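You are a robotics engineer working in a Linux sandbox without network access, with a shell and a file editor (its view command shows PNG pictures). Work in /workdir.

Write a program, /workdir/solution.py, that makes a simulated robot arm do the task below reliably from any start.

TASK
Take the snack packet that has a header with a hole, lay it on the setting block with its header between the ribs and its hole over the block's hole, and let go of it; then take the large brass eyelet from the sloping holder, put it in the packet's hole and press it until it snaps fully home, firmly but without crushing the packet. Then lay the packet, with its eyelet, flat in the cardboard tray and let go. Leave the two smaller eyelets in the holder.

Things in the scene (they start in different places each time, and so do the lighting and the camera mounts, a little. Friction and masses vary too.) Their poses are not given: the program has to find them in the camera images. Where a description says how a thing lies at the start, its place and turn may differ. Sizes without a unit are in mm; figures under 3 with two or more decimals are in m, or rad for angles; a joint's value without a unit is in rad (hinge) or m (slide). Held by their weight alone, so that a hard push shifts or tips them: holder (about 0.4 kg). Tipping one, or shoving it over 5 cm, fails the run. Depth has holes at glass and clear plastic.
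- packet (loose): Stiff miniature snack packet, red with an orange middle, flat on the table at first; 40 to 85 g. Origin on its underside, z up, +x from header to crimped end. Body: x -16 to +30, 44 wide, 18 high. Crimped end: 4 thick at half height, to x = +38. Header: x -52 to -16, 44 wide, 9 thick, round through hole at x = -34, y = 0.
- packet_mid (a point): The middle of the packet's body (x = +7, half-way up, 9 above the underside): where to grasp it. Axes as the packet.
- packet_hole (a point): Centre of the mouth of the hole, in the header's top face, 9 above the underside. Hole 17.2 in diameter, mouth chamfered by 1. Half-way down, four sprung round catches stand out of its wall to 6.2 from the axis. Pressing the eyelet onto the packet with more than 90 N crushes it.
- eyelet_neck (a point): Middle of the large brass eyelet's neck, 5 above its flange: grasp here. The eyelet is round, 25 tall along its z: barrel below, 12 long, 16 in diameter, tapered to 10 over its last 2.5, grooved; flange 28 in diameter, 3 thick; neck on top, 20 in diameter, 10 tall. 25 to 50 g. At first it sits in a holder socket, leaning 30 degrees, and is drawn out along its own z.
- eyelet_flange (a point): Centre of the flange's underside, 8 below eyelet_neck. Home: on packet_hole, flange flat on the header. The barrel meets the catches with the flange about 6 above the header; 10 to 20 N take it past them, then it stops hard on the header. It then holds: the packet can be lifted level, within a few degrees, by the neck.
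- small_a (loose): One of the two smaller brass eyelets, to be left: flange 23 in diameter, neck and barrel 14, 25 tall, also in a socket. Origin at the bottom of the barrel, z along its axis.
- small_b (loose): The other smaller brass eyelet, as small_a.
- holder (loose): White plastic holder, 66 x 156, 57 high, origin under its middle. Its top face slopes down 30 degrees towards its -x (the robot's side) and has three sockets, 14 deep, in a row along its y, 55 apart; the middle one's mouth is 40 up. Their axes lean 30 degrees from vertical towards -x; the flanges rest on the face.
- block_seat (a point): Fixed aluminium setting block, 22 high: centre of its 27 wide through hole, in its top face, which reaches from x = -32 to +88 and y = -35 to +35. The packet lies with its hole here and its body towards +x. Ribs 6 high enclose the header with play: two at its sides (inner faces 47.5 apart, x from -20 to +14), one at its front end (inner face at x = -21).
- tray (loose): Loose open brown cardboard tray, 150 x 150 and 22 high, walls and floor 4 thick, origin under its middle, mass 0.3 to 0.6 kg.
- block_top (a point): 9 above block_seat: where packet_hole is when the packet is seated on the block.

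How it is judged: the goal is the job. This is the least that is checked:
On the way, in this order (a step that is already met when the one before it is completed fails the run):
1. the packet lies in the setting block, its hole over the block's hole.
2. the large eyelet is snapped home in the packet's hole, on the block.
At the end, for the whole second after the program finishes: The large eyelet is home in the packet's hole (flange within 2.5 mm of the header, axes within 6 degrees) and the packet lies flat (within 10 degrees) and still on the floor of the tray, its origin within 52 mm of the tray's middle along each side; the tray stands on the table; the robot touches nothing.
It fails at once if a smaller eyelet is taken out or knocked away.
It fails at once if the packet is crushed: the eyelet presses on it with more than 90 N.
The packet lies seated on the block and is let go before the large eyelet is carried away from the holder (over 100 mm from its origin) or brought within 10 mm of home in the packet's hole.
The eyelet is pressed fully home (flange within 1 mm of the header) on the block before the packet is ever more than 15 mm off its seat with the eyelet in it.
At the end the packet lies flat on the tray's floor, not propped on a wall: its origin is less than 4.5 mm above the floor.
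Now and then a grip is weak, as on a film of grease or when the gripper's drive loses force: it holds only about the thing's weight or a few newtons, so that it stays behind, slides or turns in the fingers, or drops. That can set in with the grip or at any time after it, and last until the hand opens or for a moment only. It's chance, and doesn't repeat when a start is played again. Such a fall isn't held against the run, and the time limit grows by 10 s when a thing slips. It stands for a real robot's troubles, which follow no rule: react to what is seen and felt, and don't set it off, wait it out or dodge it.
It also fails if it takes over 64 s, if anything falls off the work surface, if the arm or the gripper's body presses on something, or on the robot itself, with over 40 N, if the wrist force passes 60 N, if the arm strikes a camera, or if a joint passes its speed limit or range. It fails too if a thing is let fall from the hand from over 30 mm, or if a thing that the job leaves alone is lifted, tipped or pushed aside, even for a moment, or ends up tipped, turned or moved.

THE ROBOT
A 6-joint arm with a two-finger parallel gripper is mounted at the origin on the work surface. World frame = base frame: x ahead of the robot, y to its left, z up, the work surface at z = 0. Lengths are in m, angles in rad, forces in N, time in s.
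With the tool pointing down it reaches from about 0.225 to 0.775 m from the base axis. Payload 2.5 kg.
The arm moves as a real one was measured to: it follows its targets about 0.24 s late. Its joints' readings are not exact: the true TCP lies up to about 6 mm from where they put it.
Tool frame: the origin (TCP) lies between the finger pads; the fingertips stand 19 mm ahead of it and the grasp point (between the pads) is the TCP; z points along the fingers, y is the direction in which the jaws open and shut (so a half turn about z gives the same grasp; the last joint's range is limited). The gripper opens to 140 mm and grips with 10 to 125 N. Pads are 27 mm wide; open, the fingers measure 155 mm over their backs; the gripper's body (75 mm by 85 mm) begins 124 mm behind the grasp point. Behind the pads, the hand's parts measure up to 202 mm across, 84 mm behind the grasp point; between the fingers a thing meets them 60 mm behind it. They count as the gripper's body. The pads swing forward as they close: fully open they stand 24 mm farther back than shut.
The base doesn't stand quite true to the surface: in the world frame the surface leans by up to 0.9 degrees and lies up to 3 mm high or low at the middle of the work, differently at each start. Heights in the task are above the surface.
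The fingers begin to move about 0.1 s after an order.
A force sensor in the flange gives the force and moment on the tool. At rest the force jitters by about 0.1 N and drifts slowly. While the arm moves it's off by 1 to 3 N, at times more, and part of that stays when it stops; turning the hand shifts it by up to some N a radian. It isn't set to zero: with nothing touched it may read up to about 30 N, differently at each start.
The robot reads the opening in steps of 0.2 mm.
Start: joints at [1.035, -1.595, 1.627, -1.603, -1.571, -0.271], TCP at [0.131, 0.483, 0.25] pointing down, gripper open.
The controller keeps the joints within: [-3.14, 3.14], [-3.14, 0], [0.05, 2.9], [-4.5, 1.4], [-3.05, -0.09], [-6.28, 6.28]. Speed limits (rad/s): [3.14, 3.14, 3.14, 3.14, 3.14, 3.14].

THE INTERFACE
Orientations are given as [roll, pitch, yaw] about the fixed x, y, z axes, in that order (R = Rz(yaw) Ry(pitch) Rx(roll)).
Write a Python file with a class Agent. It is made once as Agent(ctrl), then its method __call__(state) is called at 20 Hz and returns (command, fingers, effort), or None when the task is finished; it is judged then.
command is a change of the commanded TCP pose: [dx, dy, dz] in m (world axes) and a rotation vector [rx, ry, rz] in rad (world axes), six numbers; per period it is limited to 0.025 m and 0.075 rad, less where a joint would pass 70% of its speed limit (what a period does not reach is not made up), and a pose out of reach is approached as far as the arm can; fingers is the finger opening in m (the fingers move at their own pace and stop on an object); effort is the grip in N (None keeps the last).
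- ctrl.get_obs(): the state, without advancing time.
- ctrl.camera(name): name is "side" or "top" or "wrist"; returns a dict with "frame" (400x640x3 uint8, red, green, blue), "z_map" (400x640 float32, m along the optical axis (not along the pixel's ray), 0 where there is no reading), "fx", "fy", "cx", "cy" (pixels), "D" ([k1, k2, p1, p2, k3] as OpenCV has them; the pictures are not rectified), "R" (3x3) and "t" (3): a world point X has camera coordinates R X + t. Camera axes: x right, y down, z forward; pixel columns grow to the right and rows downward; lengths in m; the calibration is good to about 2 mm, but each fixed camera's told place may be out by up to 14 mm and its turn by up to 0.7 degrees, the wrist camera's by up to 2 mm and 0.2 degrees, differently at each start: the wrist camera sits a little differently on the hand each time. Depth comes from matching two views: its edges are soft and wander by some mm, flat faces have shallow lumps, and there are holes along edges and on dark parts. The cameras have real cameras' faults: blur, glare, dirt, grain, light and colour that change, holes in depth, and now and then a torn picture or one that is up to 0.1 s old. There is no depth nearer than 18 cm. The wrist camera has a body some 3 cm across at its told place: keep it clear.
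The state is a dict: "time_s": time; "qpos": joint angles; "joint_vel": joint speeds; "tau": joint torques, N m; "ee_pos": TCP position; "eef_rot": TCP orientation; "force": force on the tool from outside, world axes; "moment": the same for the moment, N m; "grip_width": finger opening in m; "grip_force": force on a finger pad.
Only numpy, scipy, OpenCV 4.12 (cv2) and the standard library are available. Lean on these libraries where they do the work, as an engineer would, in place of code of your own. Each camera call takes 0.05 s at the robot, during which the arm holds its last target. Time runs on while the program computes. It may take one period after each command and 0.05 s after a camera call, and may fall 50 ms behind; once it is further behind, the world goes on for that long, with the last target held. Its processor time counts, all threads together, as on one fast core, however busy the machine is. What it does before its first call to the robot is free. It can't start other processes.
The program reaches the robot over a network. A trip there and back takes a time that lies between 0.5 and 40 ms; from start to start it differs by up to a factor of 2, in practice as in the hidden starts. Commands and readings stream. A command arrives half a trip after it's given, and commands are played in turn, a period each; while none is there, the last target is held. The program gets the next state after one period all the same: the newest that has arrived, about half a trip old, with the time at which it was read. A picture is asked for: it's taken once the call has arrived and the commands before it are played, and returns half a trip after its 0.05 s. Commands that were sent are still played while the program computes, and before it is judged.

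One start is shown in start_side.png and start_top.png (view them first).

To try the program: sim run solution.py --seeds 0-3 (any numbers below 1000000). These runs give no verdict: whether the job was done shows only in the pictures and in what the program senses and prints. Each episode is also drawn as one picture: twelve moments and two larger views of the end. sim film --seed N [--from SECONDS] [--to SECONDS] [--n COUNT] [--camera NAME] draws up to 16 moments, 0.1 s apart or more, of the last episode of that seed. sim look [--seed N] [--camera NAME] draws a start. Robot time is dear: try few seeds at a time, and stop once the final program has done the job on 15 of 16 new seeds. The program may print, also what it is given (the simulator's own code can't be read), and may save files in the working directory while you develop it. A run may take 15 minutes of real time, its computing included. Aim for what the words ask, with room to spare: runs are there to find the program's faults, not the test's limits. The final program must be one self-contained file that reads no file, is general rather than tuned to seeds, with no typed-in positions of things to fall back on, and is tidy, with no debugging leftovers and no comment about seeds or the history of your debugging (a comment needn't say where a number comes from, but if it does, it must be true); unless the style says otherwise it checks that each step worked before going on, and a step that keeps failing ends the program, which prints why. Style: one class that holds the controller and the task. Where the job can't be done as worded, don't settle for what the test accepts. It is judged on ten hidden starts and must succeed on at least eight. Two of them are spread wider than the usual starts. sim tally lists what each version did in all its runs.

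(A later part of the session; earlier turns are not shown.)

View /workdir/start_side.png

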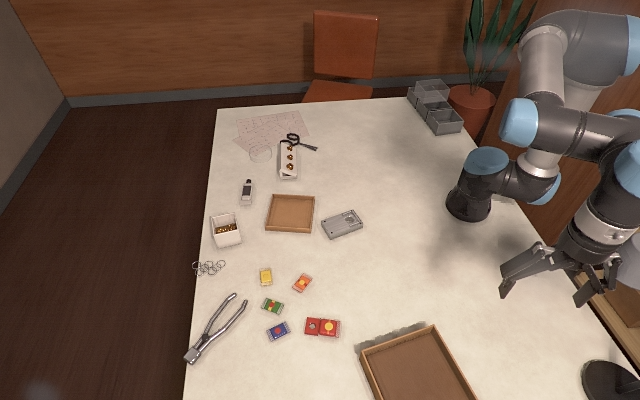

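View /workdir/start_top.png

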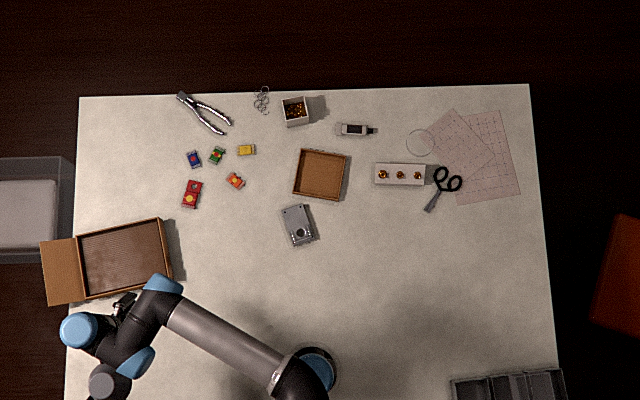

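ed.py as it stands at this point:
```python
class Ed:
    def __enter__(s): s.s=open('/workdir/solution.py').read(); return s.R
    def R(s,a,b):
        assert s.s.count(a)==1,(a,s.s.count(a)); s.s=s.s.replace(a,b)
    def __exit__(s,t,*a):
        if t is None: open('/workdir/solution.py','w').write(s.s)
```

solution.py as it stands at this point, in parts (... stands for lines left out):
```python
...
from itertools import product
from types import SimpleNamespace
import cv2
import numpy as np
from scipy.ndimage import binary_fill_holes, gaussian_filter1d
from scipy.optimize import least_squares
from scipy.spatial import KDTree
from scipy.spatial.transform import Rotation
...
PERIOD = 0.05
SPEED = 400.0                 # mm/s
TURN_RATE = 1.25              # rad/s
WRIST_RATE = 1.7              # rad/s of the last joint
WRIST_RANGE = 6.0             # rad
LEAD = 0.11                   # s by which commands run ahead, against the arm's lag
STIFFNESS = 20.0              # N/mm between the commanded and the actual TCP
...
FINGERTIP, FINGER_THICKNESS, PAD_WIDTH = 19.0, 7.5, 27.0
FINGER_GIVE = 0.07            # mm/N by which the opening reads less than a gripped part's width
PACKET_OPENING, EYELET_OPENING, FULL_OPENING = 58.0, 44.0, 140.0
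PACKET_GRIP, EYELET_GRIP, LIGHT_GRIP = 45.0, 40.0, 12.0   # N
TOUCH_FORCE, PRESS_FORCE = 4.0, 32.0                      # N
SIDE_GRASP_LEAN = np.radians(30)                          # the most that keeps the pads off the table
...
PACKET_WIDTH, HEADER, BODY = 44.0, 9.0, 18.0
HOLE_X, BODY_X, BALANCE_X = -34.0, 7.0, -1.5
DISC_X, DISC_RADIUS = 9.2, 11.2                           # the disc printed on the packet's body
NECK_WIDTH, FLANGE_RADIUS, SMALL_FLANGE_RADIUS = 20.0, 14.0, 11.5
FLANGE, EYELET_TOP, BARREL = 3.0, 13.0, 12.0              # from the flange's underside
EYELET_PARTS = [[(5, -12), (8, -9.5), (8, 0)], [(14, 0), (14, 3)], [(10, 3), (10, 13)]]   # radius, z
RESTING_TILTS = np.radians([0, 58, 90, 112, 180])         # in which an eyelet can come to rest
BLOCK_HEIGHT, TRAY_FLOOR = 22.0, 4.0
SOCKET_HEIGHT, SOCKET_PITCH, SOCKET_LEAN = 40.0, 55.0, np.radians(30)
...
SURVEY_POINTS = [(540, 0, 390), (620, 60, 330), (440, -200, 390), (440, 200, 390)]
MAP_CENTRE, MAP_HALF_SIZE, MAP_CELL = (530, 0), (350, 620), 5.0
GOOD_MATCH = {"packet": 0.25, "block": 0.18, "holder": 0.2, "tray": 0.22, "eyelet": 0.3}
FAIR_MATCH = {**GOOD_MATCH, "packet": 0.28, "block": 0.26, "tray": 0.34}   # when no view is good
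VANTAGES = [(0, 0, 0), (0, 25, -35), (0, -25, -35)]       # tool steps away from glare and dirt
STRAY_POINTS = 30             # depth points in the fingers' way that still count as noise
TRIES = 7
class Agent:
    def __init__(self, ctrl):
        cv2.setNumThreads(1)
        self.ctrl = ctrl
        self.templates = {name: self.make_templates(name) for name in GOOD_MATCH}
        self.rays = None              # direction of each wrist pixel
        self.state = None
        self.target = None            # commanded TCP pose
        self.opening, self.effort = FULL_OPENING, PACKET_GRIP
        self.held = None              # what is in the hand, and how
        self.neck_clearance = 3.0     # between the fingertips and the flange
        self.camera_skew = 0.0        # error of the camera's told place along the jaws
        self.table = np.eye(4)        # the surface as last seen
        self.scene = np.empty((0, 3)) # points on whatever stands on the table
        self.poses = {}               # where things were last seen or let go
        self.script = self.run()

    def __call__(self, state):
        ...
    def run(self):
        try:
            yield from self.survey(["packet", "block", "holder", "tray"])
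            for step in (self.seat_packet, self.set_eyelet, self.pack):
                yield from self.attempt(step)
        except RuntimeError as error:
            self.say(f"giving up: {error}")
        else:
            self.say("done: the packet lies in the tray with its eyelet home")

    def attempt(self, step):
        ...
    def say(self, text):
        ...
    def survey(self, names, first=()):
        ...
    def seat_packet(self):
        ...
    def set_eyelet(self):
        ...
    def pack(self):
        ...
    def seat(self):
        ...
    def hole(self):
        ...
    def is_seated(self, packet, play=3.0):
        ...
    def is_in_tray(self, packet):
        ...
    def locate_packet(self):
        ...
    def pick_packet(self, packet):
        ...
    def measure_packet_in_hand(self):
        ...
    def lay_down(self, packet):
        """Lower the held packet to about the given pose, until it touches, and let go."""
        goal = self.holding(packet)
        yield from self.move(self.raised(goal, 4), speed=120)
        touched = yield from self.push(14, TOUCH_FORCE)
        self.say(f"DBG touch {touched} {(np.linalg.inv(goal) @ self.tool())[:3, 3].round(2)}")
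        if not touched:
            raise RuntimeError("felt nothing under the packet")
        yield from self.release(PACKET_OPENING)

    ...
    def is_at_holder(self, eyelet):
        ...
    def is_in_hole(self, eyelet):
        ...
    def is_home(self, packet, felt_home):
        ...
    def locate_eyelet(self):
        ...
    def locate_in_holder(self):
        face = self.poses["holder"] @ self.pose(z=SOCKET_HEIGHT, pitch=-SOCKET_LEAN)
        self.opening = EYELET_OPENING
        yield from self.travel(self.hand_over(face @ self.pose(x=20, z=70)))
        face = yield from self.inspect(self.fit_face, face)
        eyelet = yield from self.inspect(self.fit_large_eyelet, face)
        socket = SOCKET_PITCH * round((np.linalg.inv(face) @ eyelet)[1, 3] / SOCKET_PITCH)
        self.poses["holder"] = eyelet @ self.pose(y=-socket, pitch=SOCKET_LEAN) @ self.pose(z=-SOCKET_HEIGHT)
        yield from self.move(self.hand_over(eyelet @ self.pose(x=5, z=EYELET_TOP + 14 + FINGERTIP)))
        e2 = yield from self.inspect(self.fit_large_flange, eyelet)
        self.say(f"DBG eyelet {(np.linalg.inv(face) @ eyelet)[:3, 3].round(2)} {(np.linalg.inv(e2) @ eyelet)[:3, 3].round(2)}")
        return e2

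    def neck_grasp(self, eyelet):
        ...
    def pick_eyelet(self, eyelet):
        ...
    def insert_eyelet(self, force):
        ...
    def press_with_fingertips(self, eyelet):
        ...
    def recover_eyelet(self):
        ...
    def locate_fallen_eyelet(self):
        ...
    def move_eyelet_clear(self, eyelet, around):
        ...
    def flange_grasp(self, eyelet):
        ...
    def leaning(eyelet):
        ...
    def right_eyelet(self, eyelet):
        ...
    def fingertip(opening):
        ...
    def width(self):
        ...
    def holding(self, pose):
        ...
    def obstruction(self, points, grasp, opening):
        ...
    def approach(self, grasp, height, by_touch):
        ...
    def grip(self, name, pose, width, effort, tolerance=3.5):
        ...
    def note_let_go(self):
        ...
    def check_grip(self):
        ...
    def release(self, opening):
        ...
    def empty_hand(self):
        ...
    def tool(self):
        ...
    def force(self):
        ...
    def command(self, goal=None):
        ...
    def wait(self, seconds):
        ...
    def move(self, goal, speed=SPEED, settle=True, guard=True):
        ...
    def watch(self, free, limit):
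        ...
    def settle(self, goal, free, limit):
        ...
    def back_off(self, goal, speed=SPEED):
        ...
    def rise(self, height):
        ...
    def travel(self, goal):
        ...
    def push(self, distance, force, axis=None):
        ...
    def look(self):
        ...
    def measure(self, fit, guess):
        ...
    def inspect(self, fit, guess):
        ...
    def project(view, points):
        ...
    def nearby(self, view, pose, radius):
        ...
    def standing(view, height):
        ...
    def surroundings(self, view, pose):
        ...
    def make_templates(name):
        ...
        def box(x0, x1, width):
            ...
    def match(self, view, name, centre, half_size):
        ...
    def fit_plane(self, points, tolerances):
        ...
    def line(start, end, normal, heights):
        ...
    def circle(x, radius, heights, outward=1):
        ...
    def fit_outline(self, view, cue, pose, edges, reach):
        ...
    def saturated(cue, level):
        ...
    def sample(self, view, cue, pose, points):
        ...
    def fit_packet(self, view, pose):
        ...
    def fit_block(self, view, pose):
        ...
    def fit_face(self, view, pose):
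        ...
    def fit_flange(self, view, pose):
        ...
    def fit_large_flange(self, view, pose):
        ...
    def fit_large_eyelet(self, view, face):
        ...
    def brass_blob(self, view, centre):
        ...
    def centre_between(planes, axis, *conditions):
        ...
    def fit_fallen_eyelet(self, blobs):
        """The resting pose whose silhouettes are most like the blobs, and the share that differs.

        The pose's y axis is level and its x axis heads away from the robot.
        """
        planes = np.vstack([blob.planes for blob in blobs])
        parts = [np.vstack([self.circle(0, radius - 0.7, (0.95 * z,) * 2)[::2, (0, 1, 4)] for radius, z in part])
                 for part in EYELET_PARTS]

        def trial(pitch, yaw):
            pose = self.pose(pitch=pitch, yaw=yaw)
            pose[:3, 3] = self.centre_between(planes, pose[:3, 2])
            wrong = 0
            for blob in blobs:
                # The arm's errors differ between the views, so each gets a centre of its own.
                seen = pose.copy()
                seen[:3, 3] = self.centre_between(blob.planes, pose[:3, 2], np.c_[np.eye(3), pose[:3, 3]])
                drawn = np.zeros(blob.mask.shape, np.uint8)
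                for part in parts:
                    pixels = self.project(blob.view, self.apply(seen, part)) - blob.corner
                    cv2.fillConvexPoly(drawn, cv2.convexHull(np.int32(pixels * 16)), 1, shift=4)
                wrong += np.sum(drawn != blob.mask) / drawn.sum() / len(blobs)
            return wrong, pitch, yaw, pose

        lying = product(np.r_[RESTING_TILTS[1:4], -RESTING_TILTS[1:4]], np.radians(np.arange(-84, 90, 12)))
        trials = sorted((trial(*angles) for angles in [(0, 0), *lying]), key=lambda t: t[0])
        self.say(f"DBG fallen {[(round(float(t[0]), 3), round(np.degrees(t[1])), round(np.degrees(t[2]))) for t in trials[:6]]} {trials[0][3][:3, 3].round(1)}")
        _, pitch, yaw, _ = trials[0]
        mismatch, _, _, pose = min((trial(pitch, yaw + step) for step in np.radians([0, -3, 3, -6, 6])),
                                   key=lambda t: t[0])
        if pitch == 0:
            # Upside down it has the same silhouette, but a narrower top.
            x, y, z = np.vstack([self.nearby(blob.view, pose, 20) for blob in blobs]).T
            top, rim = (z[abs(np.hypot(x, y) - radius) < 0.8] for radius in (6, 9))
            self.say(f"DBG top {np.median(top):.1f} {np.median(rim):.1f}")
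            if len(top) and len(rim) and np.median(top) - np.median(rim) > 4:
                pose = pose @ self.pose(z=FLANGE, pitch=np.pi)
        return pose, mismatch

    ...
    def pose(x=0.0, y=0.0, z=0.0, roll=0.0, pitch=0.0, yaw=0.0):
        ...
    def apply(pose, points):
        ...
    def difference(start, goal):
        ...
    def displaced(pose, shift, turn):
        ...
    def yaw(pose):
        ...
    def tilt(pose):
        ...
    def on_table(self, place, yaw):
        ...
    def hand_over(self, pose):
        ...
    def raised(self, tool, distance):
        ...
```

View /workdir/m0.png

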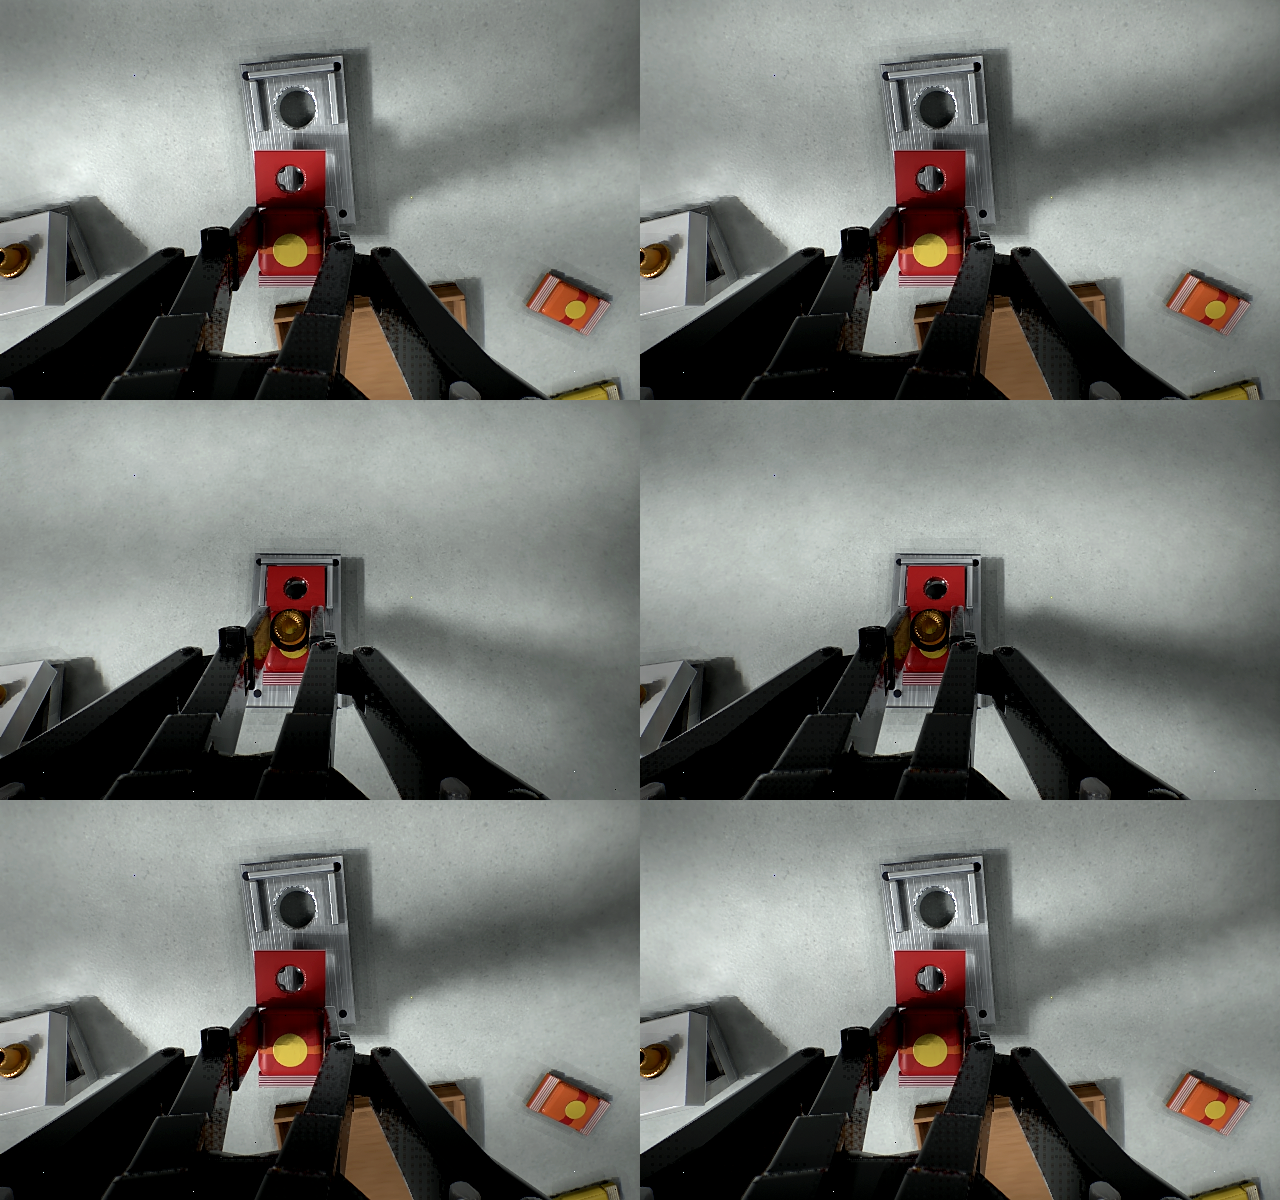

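```bash
cd /workdir; cp solution.py v2.py; python3 - <<'E'
from ed import *
import re
s=open('solution.py').read()
s=''.join(l for l in s.splitlines(True) if 'DBG' not in l and 'self.dbg' not in l and not re.match(r'\s+(e0 =|d = np.linalg.inv|self.is_seated\(packet\)$)',l))
open('solution.py','w').write(s)
with Ed() as R:
    R("""        e2 = yield from self.inspect(self.fit_large_flange, eyelet)
        return e2
""","""        return (yield from self.inspect(self.fit_large_flange, eyelet))
""")
    R("""        touched = yield from self.push(14, TOUCH_FORCE)
        if not touched:
""","""        if not (yield from self.push(14, TOUCH_FORCE)):
""")
    R("""            for step in (self.seat_packet, self.set_eyelet, self.pack):
                yield from self.attempt(step)
        except RuntimeError as error:
            self.say(f"giving up: {error}")
        else:
            self.say("done: the packet lies in the tray with its eyelet home")
""","""            yield from self.attempt(self.seat_packet)
            self.say("the packet is seated on the block")
            yield from self.attempt(self.set_eyelet)
            self.say("the eyelet is home")
            yield from self.attempt(self.pack)
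            self.say("done: the packet lies flat in the tray with its eyelet home")
        except RuntimeError as error:
            self.say(f"giving up: {error}")
""")
    R("""        trials = sorted((trial(*angles) for angles in [(0, 0), *lying]), key=lambda t: t[0])
        _, pitch, yaw, _ = trials[0]
""","""        _, pitch, yaw, _ = min((trial(*angles) for angles in [(0, 0), *lying]), key=lambda t: t[0])
""")
    R("        self.scene = np.empty((0, 3)) # points on whatever stands on the table","        self.scene = np.empty((0, 3))  # points on whatever stands on the table")
E
cat solution.py; awk 'length>115' solution.py | wc -l
```

```text
"""Seat a snack packet on the setting block, press the large eyelet into it and lay it in the tray.

Everything is found with the wrist camera: roughly from high above, then exactly from close by.
Lengths are in mm and poses are 4 x 4 matrices; metres appear only at the robot's interface.
The steps are generators that yield one command a period and raise RuntimeError when a check fails.
An eyelet's pose has its origin in the middle of the flange's underside, with z towards the neck.
"""
from itertools import product
from types import SimpleNamespace

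import cv2
import numpy as np
from scipy.ndimage import binary_fill_holes, gaussian_filter1d
from scipy.optimize import least_squares
from scipy.spatial import KDTree
from scipy.spatial.transform import Rotation

# Arm
PERIOD = 0.05
SPEED = 400.0                 # mm/s
TURN_RATE = 1.25              # rad/s
WRIST_RATE = 1.7              # rad/s of the last joint
WRIST_RANGE = 6.0             # rad
LEAD = 0.11                   # s by which commands run ahead, against the arm's lag
STIFFNESS = 20.0              # N/mm between the commanded and the actual TCP

# Hand
FINGERTIP, FINGER_THICKNESS, PAD_WIDTH = 19.0, 7.5, 27.0
FINGER_GIVE = 0.07            # mm/N by which the opening reads less than a gripped part's width
PACKET_OPENING, EYELET_OPENING, FULL_OPENING = 58.0, 44.0, 140.0
PACKET_GRIP, EYELET_GRIP, LIGHT_GRIP = 45.0, 40.0, 12.0   # N
TOUCH_FORCE, PRESS_FORCE = 4.0, 32.0                      # N
SIDE_GRASP_LEAN = np.radians(30)                          # the most that keeps the pads off the table

# Things
PACKET_WIDTH, HEADER, BODY = 44.0, 9.0, 18.0
HOLE_X, BODY_X, BALANCE_X = -34.0, 7.0, -1.5
DISC_X, DISC_RADIUS = 9.2, 11.2                           # the disc printed on the packet's body
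NECK_WIDTH, FLANGE_RADIUS, SMALL_FLANGE_RADIUS = 20.0, 14.0, 11.5
FLANGE, EYELET_TOP, BARREL = 3.0, 13.0, 12.0              # from the flange's underside
EYELET_PARTS = [[(5, -12), (8, -9.5), (8, 0)], [(14, 0), (14, 3)], [(10, 3), (10, 13)]]   # radius, z
RESTING_TILTS = np.radians([0, 58, 90, 112, 180])         # in which an eyelet can come to rest
BLOCK_HEIGHT, TRAY_FLOOR = 22.0, 4.0
SOCKET_HEIGHT, SOCKET_PITCH, SOCKET_LEAN = 40.0, 55.0, np.radians(30)

# Search: TCP positions from which the camera covers the arm's reach, and the map that it fills.
SURVEY_POINTS = [(540, 0, 390), (620, 60, 330), (440, -200, 390), (440, 200, 390)]
MAP_CENTRE, MAP_HALF_SIZE, MAP_CELL = (530, 0), (350, 620), 5.0
GOOD_MATCH = {"packet": 0.25, "block": 0.18, "holder": 0.2, "tray": 0.22, "eyelet": 0.3}
FAIR_MATCH = {**GOOD_MATCH, "packet": 0.28, "block": 0.26, "tray": 0.34}   # when no view is good
VANTAGES = [(0, 0, 0), (0, 25, -35), (0, -25, -35)]       # tool steps away from glare and dirt
STRAY_POINTS = 30             # depth points in the fingers' way that still count as noise
TRIES = 7


class Agent:
    def __init__(self, ctrl):
        cv2.setNumThreads(1)
        self.ctrl = ctrl
        self.templates = {name: self.make_templates(name) for name in GOOD_MATCH}
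        self.rays = None              # direction of each wrist pixel
        self.state = None
        self.target = None            # commanded TCP pose
        self.opening, self.effort = FULL_OPENING, PACKET_GRIP
        self.held = None              # what is in the hand, and how
        self.neck_clearance = 3.0     # between the fingertips and the flange
        self.camera_skew = 0.0        # error of the camera's told place along the jaws
        self.table = np.eye(4)        # the surface as last seen
        self.scene = np.empty((0, 3))  # points on whatever stands on the table
        self.poses = {}               # where things were last seen or let go
        self.script = self.run()

    def __call__(self, state):
        self.state = state
        if self.target is None:
            self.target = self.tool()
        return next(self.script, None)

    # ------------------------------------------------------------------ task

    def run(self):
        try:
            yield from self.survey(["packet", "block", "holder", "tray"])
            yield from self.attempt(self.seat_packet)
            self.say("the packet is seated on the block")
            yield from self.attempt(self.set_eyelet)
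            self.say("the eyelet is home")
            yield from self.attempt(self.pack)
            self.say("done: the packet lies flat in the tray with its eyelet home")
        except RuntimeError as error:
            self.say(f"giving up: {error}")

    def attempt(self, step):
        for _ in range(TRIES):
            try:
                return (yield from step())
            except RuntimeError as error:
                self.say(f"{step.__name__}: {error}")
            yield from self.empty_hand()
        raise RuntimeError(f"{step.__name__} failed {TRIES} times")

    def say(self, text):
        print(f"{self.state['time_s']:5.1f} s  {text}")

    def survey(self, names, first=()):
        """Look down from high up, from the `first` points too, until the named things are found."""
        costs = {name: FAIR_MATCH[name] + 1e-6 for name in names}
        yield from self.rise(110)
        for point in (*first, *SURVEY_POINTS):
            self.opening = FULL_OPENING
            yield from self.move(self.hand_over(self.pose(*point)))
            view, second = self.look(), self.look()
            self.scene = np.vstack([self.scene, self.standing(view, 7)[::9]])
            for name in [name for name in names if costs[name] > GOOD_MATCH[name]]:
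                cost, pose = self.match(view, name, MAP_CENTRE, MAP_HALF_SIZE)
                _, again = self.match(second, name, pose[:2, 3], (160, 160))
                if cost < costs[name] and np.linalg.norm((again - pose)[:2, 3]) < 12:
                    costs[name], self.poses[name] = cost, pose
            if all(costs[name] <= GOOD_MATCH[name] for name in names):
                return
        missing = [name for name in names if costs[name] > FAIR_MATCH[name]]
        if missing:
            raise RuntimeError("cannot find the " + " or the ".join(missing))

    def seat_packet(self):
        packet = yield from self.locate_packet()
        if self.is_seated(packet):
            return
        yield from self.pick_packet(packet)

        # Held back from the seat, the header and the block's front show in the same picture.
        yield from self.travel(self.holding(self.seat() @ self.pose(x=45, z=22)))
        self.measure_packet_in_hand()
        self.poses["block"] = yield from self.inspect(self.fit_block, self.poses["block"])
        yield from self.move(self.holding(self.seat() @ self.pose(z=16)), settle=False)
        yield from self.lay_down(self.seat())
        if not self.is_seated((yield from self.locate_packet())):
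            raise RuntimeError("the packet does not lie between the ribs")

    def set_eyelet(self):
        if not self.is_seated(self.poses["packet"], play=5):
            yield from self.seat_packet()
        eyelet = yield from self.locate_eyelet()
        if self.is_in_hole(eyelet):
            felt_home = yield from self.press_with_fingertips(eyelet)
        else:
            yield from self.pick_eyelet(eyelet)
            felt_home = yield from self.insert_eyelet(PRESS_FORCE)
        if not self.is_home((yield from self.locate_packet()), felt_home):
            raise RuntimeError("the eyelet is not home")

    def pack(self):
        packet = yield from self.locate_packet()
        if not self.is_in_tray(packet):
            yield from self.pick_packet(packet)

            # Any turn fits in the tray. The barrel stands out below, so the header lies a little high.
            middle, yaw = self.poses["tray"][:2, 3], self.yaw(packet)
            lying = self.pose(x=7, z=TRAY_FLOOR + 1.5, pitch=0.045)
            yield from self.travel(self.holding(self.on_table(middle, yaw) @ self.pose(z=40) @ lying))
            self.measure_packet_in_hand()
            yield from self.lay_down(self.on_table(middle, yaw) @ lying)
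            packet = yield from self.locate_packet()
        if not self.is_in_tray(packet):
            raise RuntimeError("the packet does not lie flat in the tray")
        if not self.is_home(packet, True):
            raise RuntimeError("the eyelet is no longer home")

    # ------------------------------------------------------------------ packet

    def seat(self):
        """The packet's pose when it lies on the block."""
        return self.poses["block"] @ self.pose(x=-HOLE_X, z=BLOCK_HEIGHT)

    def hole(self):
        return self.poses["packet"] @ self.pose(x=HOLE_X, z=HEADER)

    def is_seated(self, packet, play=3.0):
        hole = np.linalg.inv(self.seat()) @ packet @ self.pose(x=HOLE_X)
        return (np.hypot(hole[0, 3] - HOLE_X, hole[1, 3]) < play and abs(hole[2, 3]) < 2
                and abs(self.yaw(hole)) < 0.15 and self.tilt(hole) < 0.06)

    def is_in_tray(self, packet):
        """Whether it lies flat at the height of the floor, which it can only do inside the walls."""
        x, y = (np.linalg.inv(self.poses["tray"]) @ packet)[:2, 3]
        lying = np.linalg.inv(self.table) @ packet
        return max(abs(x), abs(y)) < 55 and abs(lying[2, 3] - TRAY_FLOOR - 1.5) < 2 and self.tilt(lying) < 0.12

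    def locate_packet(self):
        """Hover over the packet and measure its pose; search for it if it is not where it was."""
        for vantage in VANTAGES:
            guess = self.poses["packet"]
            level = self.pose(*guess[:3, 3], yaw=self.yaw(guess))
            hover = self.hand_over(level @ self.pose(x=28, z=BODY + 24 + FINGERTIP)) @ self.pose(*vantage)
            shift, turn = self.difference(self.target, hover)
            self.opening = PACKET_OPENING
            if np.linalg.norm(shift) > 10 or np.linalg.norm(turn) > 0.15:
                yield from self.travel(hover)
            try:
                self.poses["packet"] = self.measure(self.fit_packet, guess)
                return self.poses["packet"]
            except RuntimeError:
                cost, found = self.match(self.look(), "packet", guess[:2, 3], (200, 200))
            if cost < GOOD_MATCH["packet"]:
                self.poses["packet"] = found
            else:
                yield from self.survey(["packet"], [(*guess[:2, 3] + (50, 0), 220)])
        raise RuntimeError("cannot measure the packet")

    def pick_packet(self, packet):
        """Grip the body from its sides, as near its balance as there is room for the fingers."""
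        around = self.surroundings(self.look(), packet)
        around = around[abs(self.apply(np.linalg.inv(packet), around)[:, 1]) > PACKET_WIDTH / 2 + 6]
        options = []
        for tip_height, x, opening in product((3.5, 8), (BALANCE_X, 8, 16), (PACKET_OPENING, 52)):
            grasp = self.hand_over(packet @ self.pose(x=x, z=tip_height + self.fingertip(PACKET_WIDTH)))
            options.append((self.obstruction(around, grasp, opening), grasp, x, opening))
        blocked, grasp, grip_x, self.opening = min(options, key=lambda option: option[0])
        yield from self.approach(grasp, BODY + 12, by_touch=blocked > 0)
        yield from self.grip("packet", packet, PACKET_WIDTH, PACKET_GRIP)
        self.held.grip_x = grip_x
        height = (np.linalg.inv(self.table) @ packet)[2, 3]
        yield from self.back_off(self.pose(z=max(44 - height, 22)) @ self.target)

    def measure_packet_in_hand(self):
        """Update how the packet is held. The jaws centre it, which shows the camera's skew."""
        tool = self.tool()
        in_hand = np.linalg.inv(tool) @ self.measure(self.fit_packet, tool @ self.held.in_hand)
        if self.tilt(self.hand_over(in_hand)) > 0.17:
            raise RuntimeError("the packet has turned in the fingers")
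        skew = (in_hand @ self.pose(x=self.held.grip_x, z=HEADER))[1, 3]
        self.camera_skew += skew
        self.held.in_hand = self.pose(y=-skew) @ in_hand

    def lay_down(self, packet):
        """Lower the held packet to about the given pose, until it touches, and let go."""
        goal = self.holding(packet)
        yield from self.move(self.raised(goal, 4), speed=120)
        if not (yield from self.push(14, TOUCH_FORCE)):
            raise RuntimeError("felt nothing under the packet")
        yield from self.release(PACKET_OPENING)

    # ------------------------------------------------------------------ eyelet

    def is_at_holder(self, eyelet):
        x, y, _ = abs(self.apply(np.linalg.inv(self.poses["holder"]), eyelet[:3, 3]))
        return x < 50 and y < 80

    def is_in_hole(self, eyelet):
        eyelet = np.linalg.inv(self.hole()) @ eyelet
        return np.hypot(*eyelet[:2, 3]) < 5 and eyelet[2, 3] < 11 and self.tilt(eyelet) < 0.4

    def is_home(self, packet, felt_home):
        """Whether the neck stands as high as it does when home; `felt_home` if it gives no depth."""
        heights = []
        for _ in range(3):
            x, y, z = self.nearby(self.look(), packet @ self.pose(x=HOLE_X, z=HEADER), 20).T
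            neck = z[(abs(np.hypot(x, y) - 7) < 1.5) & (z < 30)]
            if len(neck) > 40:
                heights.append(np.percentile(neck, 70))
        return -2.5 < np.median(heights) - EYELET_TOP < 1.5 if heights else felt_home

    def locate_eyelet(self):
        """Find the large eyelet in the holder or, if it has fallen, bring it upright."""
        if "eyelet" not in self.poses:
            return (yield from self.locate_in_holder())
        if self.is_at_holder(self.poses["eyelet"]):
            try:
                return (yield from self.locate_in_holder())
            except RuntimeError:
                self.say("the eyelet is not in its socket")
        return (yield from self.recover_eyelet())

    def locate_in_holder(self):
        face = self.poses["holder"] @ self.pose(z=SOCKET_HEIGHT, pitch=-SOCKET_LEAN)
        self.opening = EYELET_OPENING
        yield from self.travel(self.hand_over(face @ self.pose(x=20, z=70)))
        face = yield from self.inspect(self.fit_face, face)
        eyelet = yield from self.inspect(self.fit_large_eyelet, face)
        socket = SOCKET_PITCH * round((np.linalg.inv(face) @ eyelet)[1, 3] / SOCKET_PITCH)
        self.poses["holder"] = eyelet @ self.pose(y=-socket, pitch=SOCKET_LEAN) @ self.pose(z=-SOCKET_HEIGHT)
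        yield from self.move(self.hand_over(eyelet @ self.pose(x=5, z=EYELET_TOP + 14 + FINGERTIP)))
        return (yield from self.inspect(self.fit_large_flange, eyelet))

    def neck_grasp(self, eyelet):
        return self.hand_over(eyelet @ self.pose(z=FLANGE + self.neck_clearance + FINGERTIP))

    def pick_eyelet(self, eyelet):
        grasp = self.neck_grasp(eyelet)
        yield from self.approach(grasp, EYELET_TOP + 3, by_touch=False)
        try:
            yield from self.grip("eyelet", eyelet, NECK_WIDTH, EYELET_GRIP)
        except RuntimeError:
            if self.width() > NECK_WIDTH + 4:
                self.neck_clearance += 1.5
            raise
< truncated lines 297-785 >
...< 0.04)
        size = (np.multiply(half_size, 2) / MAP_CELL).astype(int)
        corner = np.subtract(centre, half_size)
        cells = np.round((view.points[seen][:, :2] - corner) / MAP_CELL).astype(int)
        inside = ((cells >= 0) & (cells < size)).all(axis=1)
        index = np.ravel_multi_index(cells[inside].T, size)
        count = np.bincount(index, minlength=size.prod()).reshape(size)
        mean = np.bincount(index, cue[seen][inside], size.prod()).reshape(size) / np.maximum(count, 1)
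        layers = np.dstack([mean ** 2, mean, count > 0]).astype(np.float32)

        # A part of the thing that is out of sight costs 0.4 of what a missing part does.
        best = (np.inf,)
        for yaw, kernel in self.templates[name]:
            cost, _, (column, row), _ = cv2.minMaxLoc(cv2.matchTemplate(layers, kernel, cv2.TM_CCORR))
            best = min(best, (cost + 0.4, row + len(kernel) // 2, column + len(kernel) // 2, yaw))
        cost, row, column, yaw = best
        pose = self.on_table(corner + MAP_CELL * np.array([row, column]), yaw)
        if name in ("packet", "eyelet"):
            # These may lie on top of other things.
            middle, top = (BODY_X, BODY) if name == "packet" else (0, 9)
            x, y, z = self.nearby(view, pose @ self.pose(x=middle, z=top), 45).T
            z = z[(np.hypot(x, y) < 10) & (z < 60)]
            pose = pose @ self.pose(z=np.median(z) if len(z) else 0)
        return cost, pose

    # ------------------------------------------------------------------ exact fits

    def fit_plane(self, points, tolerances):
        """A frame on the plane through most of the points, over the origin of theirs."""
        design = np.c_[points[:, :2], np.ones(len(points))]
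        plane = np.array([0, 0, np.median(points[:, 2])])
        for tolerance in tolerances:
            close = abs(design @ plane - points[:, 2]) < tolerance
            plane = np.linalg.lstsq(design[close], points[close, 2], rcond=None)[0]
        return self.pose(z=plane[2], roll=np.arctan(plane[1]), pitch=-np.arctan(plane[0]))

    @staticmethod
    def line(start, end, normal, heights):
        """Points on a straight edge, as rows of x, y, the outward normal, and its foot's and top's z."""
        count = int(np.linalg.norm(np.subtract(end, start)) / 1.5)
        return np.c_[np.linspace(start, end, count), np.tile((*normal, *heights), (count, 1))]

    @staticmethod
    def circle(x, radius, heights, outward=1):
        """The same for a round edge; `outward` is -1 for a hole."""
        angles = np.linspace(0, 2 * np.pi, 36, endpoint=False)
        normals = np.c_[np.cos(angles), np.sin(angles)]
        return np.c_[(x, 0) + radius * normals, outward * normals, np.tile(heights, (len(angles), 1))]

    def fit_outline(self, view, cue, pose, edges, reach):
        """Slide and turn a pose in its plane until its edges lie where `cue` falls most steeply.

        An edge is seen at the foot of a wall that faces the camera, else at its top.
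        Returns the pose, how much larger the outline is, and the share of the edges that fit.
        """
        places, normals = edges[:, :2], edges[:, 2:4]
        eye = self.apply(np.linalg.inv(pose), view.eye)
        z = np.where(((eye[:2] - places) * normals).sum(axis=1) > 0, edges[:, 4], edges[:, 5])
        offsets = np.linspace(-reach, reach, 33)
        probes = np.c_[places, z][:, None] + offsets[:, None] * np.c_[normals, 0 * z][:, None]
        pixels = self.project(view, self.apply(pose, probes))
        profiles = cv2.remap(cue, pixels, None, cv2.INTER_LINEAR)
        fall = -gaussian_filter1d(profiles, 2, axis=1, order=1, mode="nearest")
        clear = fall.max(axis=1) > max(0.3 * np.percentile(fall.max(axis=1), 75), 0.02)
        if clear.sum() < 10:
            return pose, 0.0, 0.0
        found = offsets[fall.argmax(axis=1)][clear]
        arms = places[:, 0] * normals[:, 1] - places[:, 1] * normals[:, 0]
        design = np.c_[normals, arms / 30, np.ones(len(edges))][clear]
        fit = least_squares(lambda p: np.r_[design @ p - found, 0.05 * p], np.zeros(4),
                            loss="soft_l1", f_scale=0.3, xtol=1e-3)
        x, y, turn, growth = fit.x
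        return pose @ self.pose(x, y, yaw=turn / 30), growth, (abs(fit.fun[:-4]) < 1).sum() / len(edges)

    @staticmethod
    def saturated(cue, level):
        """A cue scaled to 0..1, flat above `level`, with glints and specks closed."""
        return cv2.morphologyEx(np.clip(cue / np.float32(level), 0, 1), cv2.MORPH_CLOSE, np.ones((3, 3)))

    def sample(self, view, cue, pose, points):
        pixels = self.project(view, self.apply(pose, points))
        return cv2.remap(cue, pixels[None], None, cv2.INTER_LINEAR)[0]

    def fit_packet(self, view, pose):
        """Height and tilt from the depth of its two top faces, the rest from the edges of its red."""
        edges = np.vstack([self.line((-52, -20), (-52, 20), (-1, 0), (0, HEADER)),
                           self.line((-50, 22), (-19, 22), (0, 1), (0, HEADER)),
                           self.line((-50, -22), (-19, -22), (0, -1), (0, HEADER)),
                           self.circle(HOLE_X, 8.4, (HEADER - 1, HEADER - 1), -1),
                           self.circle(DISC_X, DISC_RADIUS, (BODY, BODY), -1)])
        inside = self.circle(HOLE_X, 16, (HEADER, HEADER))[:, (0, 1, 5)]
        cue = self.saturated(view.red, max(0.6 * np.median(self.sample(view, view.red, pose, inside)), 0.04))
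        for reach in (10, 4, 2.5):
            x, y, z = self.nearby(view, pose @ self.pose(x=-10, z=HEADER), 50).T
            x -= 10
            header = (abs(x - HOLE_X) < 15) & (abs(y) < 19) & (np.hypot(x - HOLE_X, y) > 15.5) & (abs(z) < 20)
            body = (abs(x - BODY_X) < 14) & (abs(y) < 13) & (abs(z - BODY + HEADER) < 20)
            if header.sum() < 60:
                return None
            z = z - body * (BODY - HEADER)
            pose = pose @ self.fit_plane(np.c_[x, y, z][header | body], (20, 5, 2))
            pose, growth, share = self.fit_outline(view, cue, pose, edges, reach)
        return pose if share > 0.45 and abs(growth) < 1.3 else None

    def fit_block(self, view, pose):
        """From the depth outline of its front end and its hole."""
        heights = BLOCK_HEIGHT / 2, BLOCK_HEIGHT
        edges = np.vstack([self.line((-32, -32), (-32, 32), (-1, 0), heights),
                           self.line((-29, 35), (20, 35), (0, 1), heights),
                           self.line((-29, -35), (20, -35), (0, -1), heights),
                           self.circle(0, 13.5, heights, -1)])
        cue = self.saturated(np.nan_to_num(view.height), BLOCK_HEIGHT)
        pose = self.on_table(pose[:2, 3], self.yaw(pose))
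        for reach in (11, 5, 4):
            pose, growth, share = self.fit_outline(view, cue, pose, edges, reach)
        return pose if share > 0.5 and abs(growth) < 2 else None

    def fit_face(self, view, pose):
        """Lay a pose on the holder's sloping face at the sockets' height, with x up the slope."""
        for _ in range(2):
            points = self.nearby(view, pose, 70)
            x, y, z = abs(points).T
            between = abs(y % SOCKET_PITCH - SOCKET_PITCH / 2) < 8
            points = points[(x < 25) & (y < 70) & (z < 18) & (between | (x > 19))]
            if len(points) < 300:
                return None
            pose = pose @ self.fit_plane(points, (10, 3, 2))
            local = np.linalg.inv(view.table) @ pose
            if abs(self.tilt(local) - SOCKET_LEAN) > 0.1:
                return None
            pose = pose @ self.pose(yaw=np.arctan2(local[2, 1], local[2, 0]))
            pose = pose @ self.pose(x=(SOCKET_HEIGHT - local[2, 3]) / np.sin(SOCKET_LEAN))
        return pose

    def fit_flange(self, view, pose):
        """Centre a pose on the brass disc near it; returns it and the disc's radius, or 0 for none."""
        grid = np.mgrid[-22:23, -22:23, 2:3].reshape(3, -1).T.astype(float)
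        patch = self.sample(view, view.yellow, pose, grid)
        brass = patch > max(0.4 * np.percentile(patch, 92), 0.03)
        if brass.sum() < 150:
            return pose, 0.0
        pose = pose @ self.pose(*grid[brass, :2].mean(axis=0))
        cue = self.saturated(view.yellow, 0.8 * np.median(patch[brass]))
        radius = (FLANGE_RADIUS + SMALL_FLANGE_RADIUS) / 2
        for reach in (4, 2):
            pose, growth, share = self.fit_outline(view, cue, pose, self.circle(0, radius, (0, FLANGE)), reach)
            radius += growth
        return pose, radius if share > 0.6 else 0.0

    def fit_large_flange(self, view, pose):
        pose, radius = self.fit_flange(view, pose)
        return pose if abs(radius - FLANGE_RADIUS) < 1.1 else None

    def fit_large_eyelet(self, view, face):
        """Pose of the large eyelet, if it is in one of the sockets."""
        found = [self.fit_large_flange(view, face @ self.pose(y=y)) for y in (-SOCKET_PITCH, 0, SOCKET_PITCH)]
        found = [pose for pose in found if pose is not None]
        return found[0] if len(found) == 1 else None

    def brass_blob(self, view, centre):
        """The brass silhouette at `centre`, and planes through the camera that touch it all round."""
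        u, v = self.project(view, centre).astype(int)
        half = int(28 * view.matrix[0, 0] / np.linalg.norm(centre - view.eye))
        window = np.s_[max(v - half, 0):max(v + half, 0), max(u - half, 0):max(u + half, 0)]
        yellow, brown = view.yellow[window], view.brown[window]
        if yellow.shape != (2 * half, 2 * half):
            raise RuntimeError("the eyelet is out of view")
        core = np.s_[half * 2 // 3:half * 4 // 3, half * 2 // 3:half * 4 // 3]
        ground = np.median([yellow[0], yellow[-1], yellow[:, 0], yellow[:, -1]])
        brass = np.uint8((yellow > 0.6 * ground + 0.4 * np.percentile(yellow[core], 70))
                         & (brown > 0.4 * np.percentile(brown[core], 70))
                         & ~(view.height[window] < np.percentile(np.nan_to_num(view.height[window][core]), 90) - 21))
        brass = np.uint8(binary_fill_holes(cv2.morphologyEx(brass, cv2.MORPH_CLOSE, np.ones((3, 3)))))
        brass = cv2.morphologyEx(brass, cv2.MORPH_OPEN, np.ones((3, 3)))
        _, labels = cv2.connectedComponents(brass)
        if not labels[core].any():
            raise RuntimeError("the eyelet does not show")
        mask = labels == np.bincount(labels[core][labels[core] > 0]).argmax()
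        directions = self.circle(0, 1, (0, 0))[:, :2]
        extent = (self.rays[window][mask][:, :2] @ directions.T).max(axis=0)
        normals = np.c_[directions, -extent] @ view.rotation.T / np.hypot(1, extent)[:, None]
        return SimpleNamespace(view=view, corner=(u - half, v - half), mask=mask,
                               planes=np.c_[normals, normals @ view.eye])

    @staticmethod
    def centre_between(planes, axis, *conditions):
        """Where an eyelet with this axis best touches the planes (rows of normal and offset)."""
        along = planes[:, :3] @ axis
        across = np.sqrt(np.maximum(1 - along ** 2, 0))
        reach = (np.c_[across, along] @ np.vstack(EYELET_PARTS).T).max(axis=1)
        rows = np.vstack([np.c_[planes[:, :3], planes[:, 3] - reach], *conditions])
        return np.linalg.lstsq(rows[:, :3], rows[:, 3], rcond=None)[0]

    def fit_fallen_eyelet(self, blobs):
        """The resting pose whose silhouettes are most like the blobs, and the share that differs.

        The pose's y axis is level and its x axis heads away from the robot.
        """
        planes = np.vstack([blob.planes for blob in blobs])
        parts = [np.vstack([self.circle(0, radius - 0.7, (0.95 * z,) * 2)[::2, (0, 1, 4)] for radius, z in part])
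                 for part in EYELET_PARTS]

        def trial(pitch, yaw):
            pose = self.pose(pitch=pitch, yaw=yaw)
            pose[:3, 3] = self.centre_between(planes, pose[:3, 2])
            wrong = 0
            for blob in blobs:
                # The arm's errors differ between the views, so each gets a centre of its own.
                seen = pose.copy()
                seen[:3, 3] = self.centre_between(blob.planes, pose[:3, 2], np.c_[np.eye(3), pose[:3, 3]])
                drawn = np.zeros(blob.mask.shape, np.uint8)
                for part in parts:
                    pixels = self.project(blob.view, self.apply(seen, part)) - blob.corner
                    cv2.fillConvexPoly(drawn, cv2.convexHull(np.int32(pixels * 16)), 1, shift=4)
                wrong += np.sum(drawn != blob.mask) / drawn.sum() / len(blobs)
            return wrong, pitch, yaw, pose

        lying = product(np.r_[RESTING_TILTS[1:4], -RESTING_TILTS[1:4]], np.radians(np.arange(-84, 90, 12)))
        _, pitch, yaw, _ = min((trial(*angles) for angles in [(0, 0), *lying]), key=lambda t: t[0])
        mismatch, _, _, pose = min((trial(pitch, yaw + step) for step in np.radians([0, -3, 3, -6, 6])),
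                                   key=lambda t: t[0])
        if pitch == 0:
            # Upside down it has the same silhouette, but a narrower top.
            x, y, z = np.vstack([self.nearby(blob.view, pose, 20) for blob in blobs]).T
            top, rim = (z[abs(np.hypot(x, y) - radius) < 0.8] for radius in (6, 9))
            if len(top) and len(rim) and np.median(top) - np.median(rim) > 4:
                pose = pose @ self.pose(z=FLANGE, pitch=np.pi)
        return pose, mismatch

    # ------------------------------------------------------------------ geometry

    @staticmethod
    def pose(x=0.0, y=0.0, z=0.0, roll=0.0, pitch=0.0, yaw=0.0):
        pose = np.eye(4)
        pose[:3, :3] = Rotation.from_euler("xyz", [roll, pitch, yaw]).as_matrix()
        pose[:3, 3] = x, y, z
        return pose

    @staticmethod
    def apply(pose, points):
        return points @ pose[:3, :3].T + pose[:3, 3]

    @staticmethod
    def difference(start, goal):
        """Shift and rotation vector, in world axes, that lead from one pose to another."""
        return goal[:3, 3] - start[:3, 3], Rotation.from_matrix(goal[:3, :3] @ start[:3, :3].T).as_rotvec()

    @staticmethod
    def displaced(pose, shift, turn):
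        moved = pose.copy()
        moved[:3, :3] = Rotation.from_rotvec(turn).as_matrix() @ pose[:3, :3]
        moved[:3, 3] += shift
        return moved

    @staticmethod
    def yaw(pose):
        return np.arctan2(pose[1, 0], pose[0, 0])

    @staticmethod
    def tilt(pose):
        return np.arccos(np.clip(pose[2, 2], -1, 1))

    def on_table(self, place, yaw):
        x, y, _ = self.apply(np.linalg.inv(self.table), np.r_[place, 0])
        return self.table @ self.pose(x, y, yaw=yaw)

    def hand_over(self, pose):
        """The tool pointing down a pose's z axis, with the camera on its -x side."""
        return pose @ self.pose(pitch=np.pi)

    def raised(self, tool, distance):
        """A tool pose drawn back along the fingers."""
        return tool @ self.pose(z=-distance)
2
```

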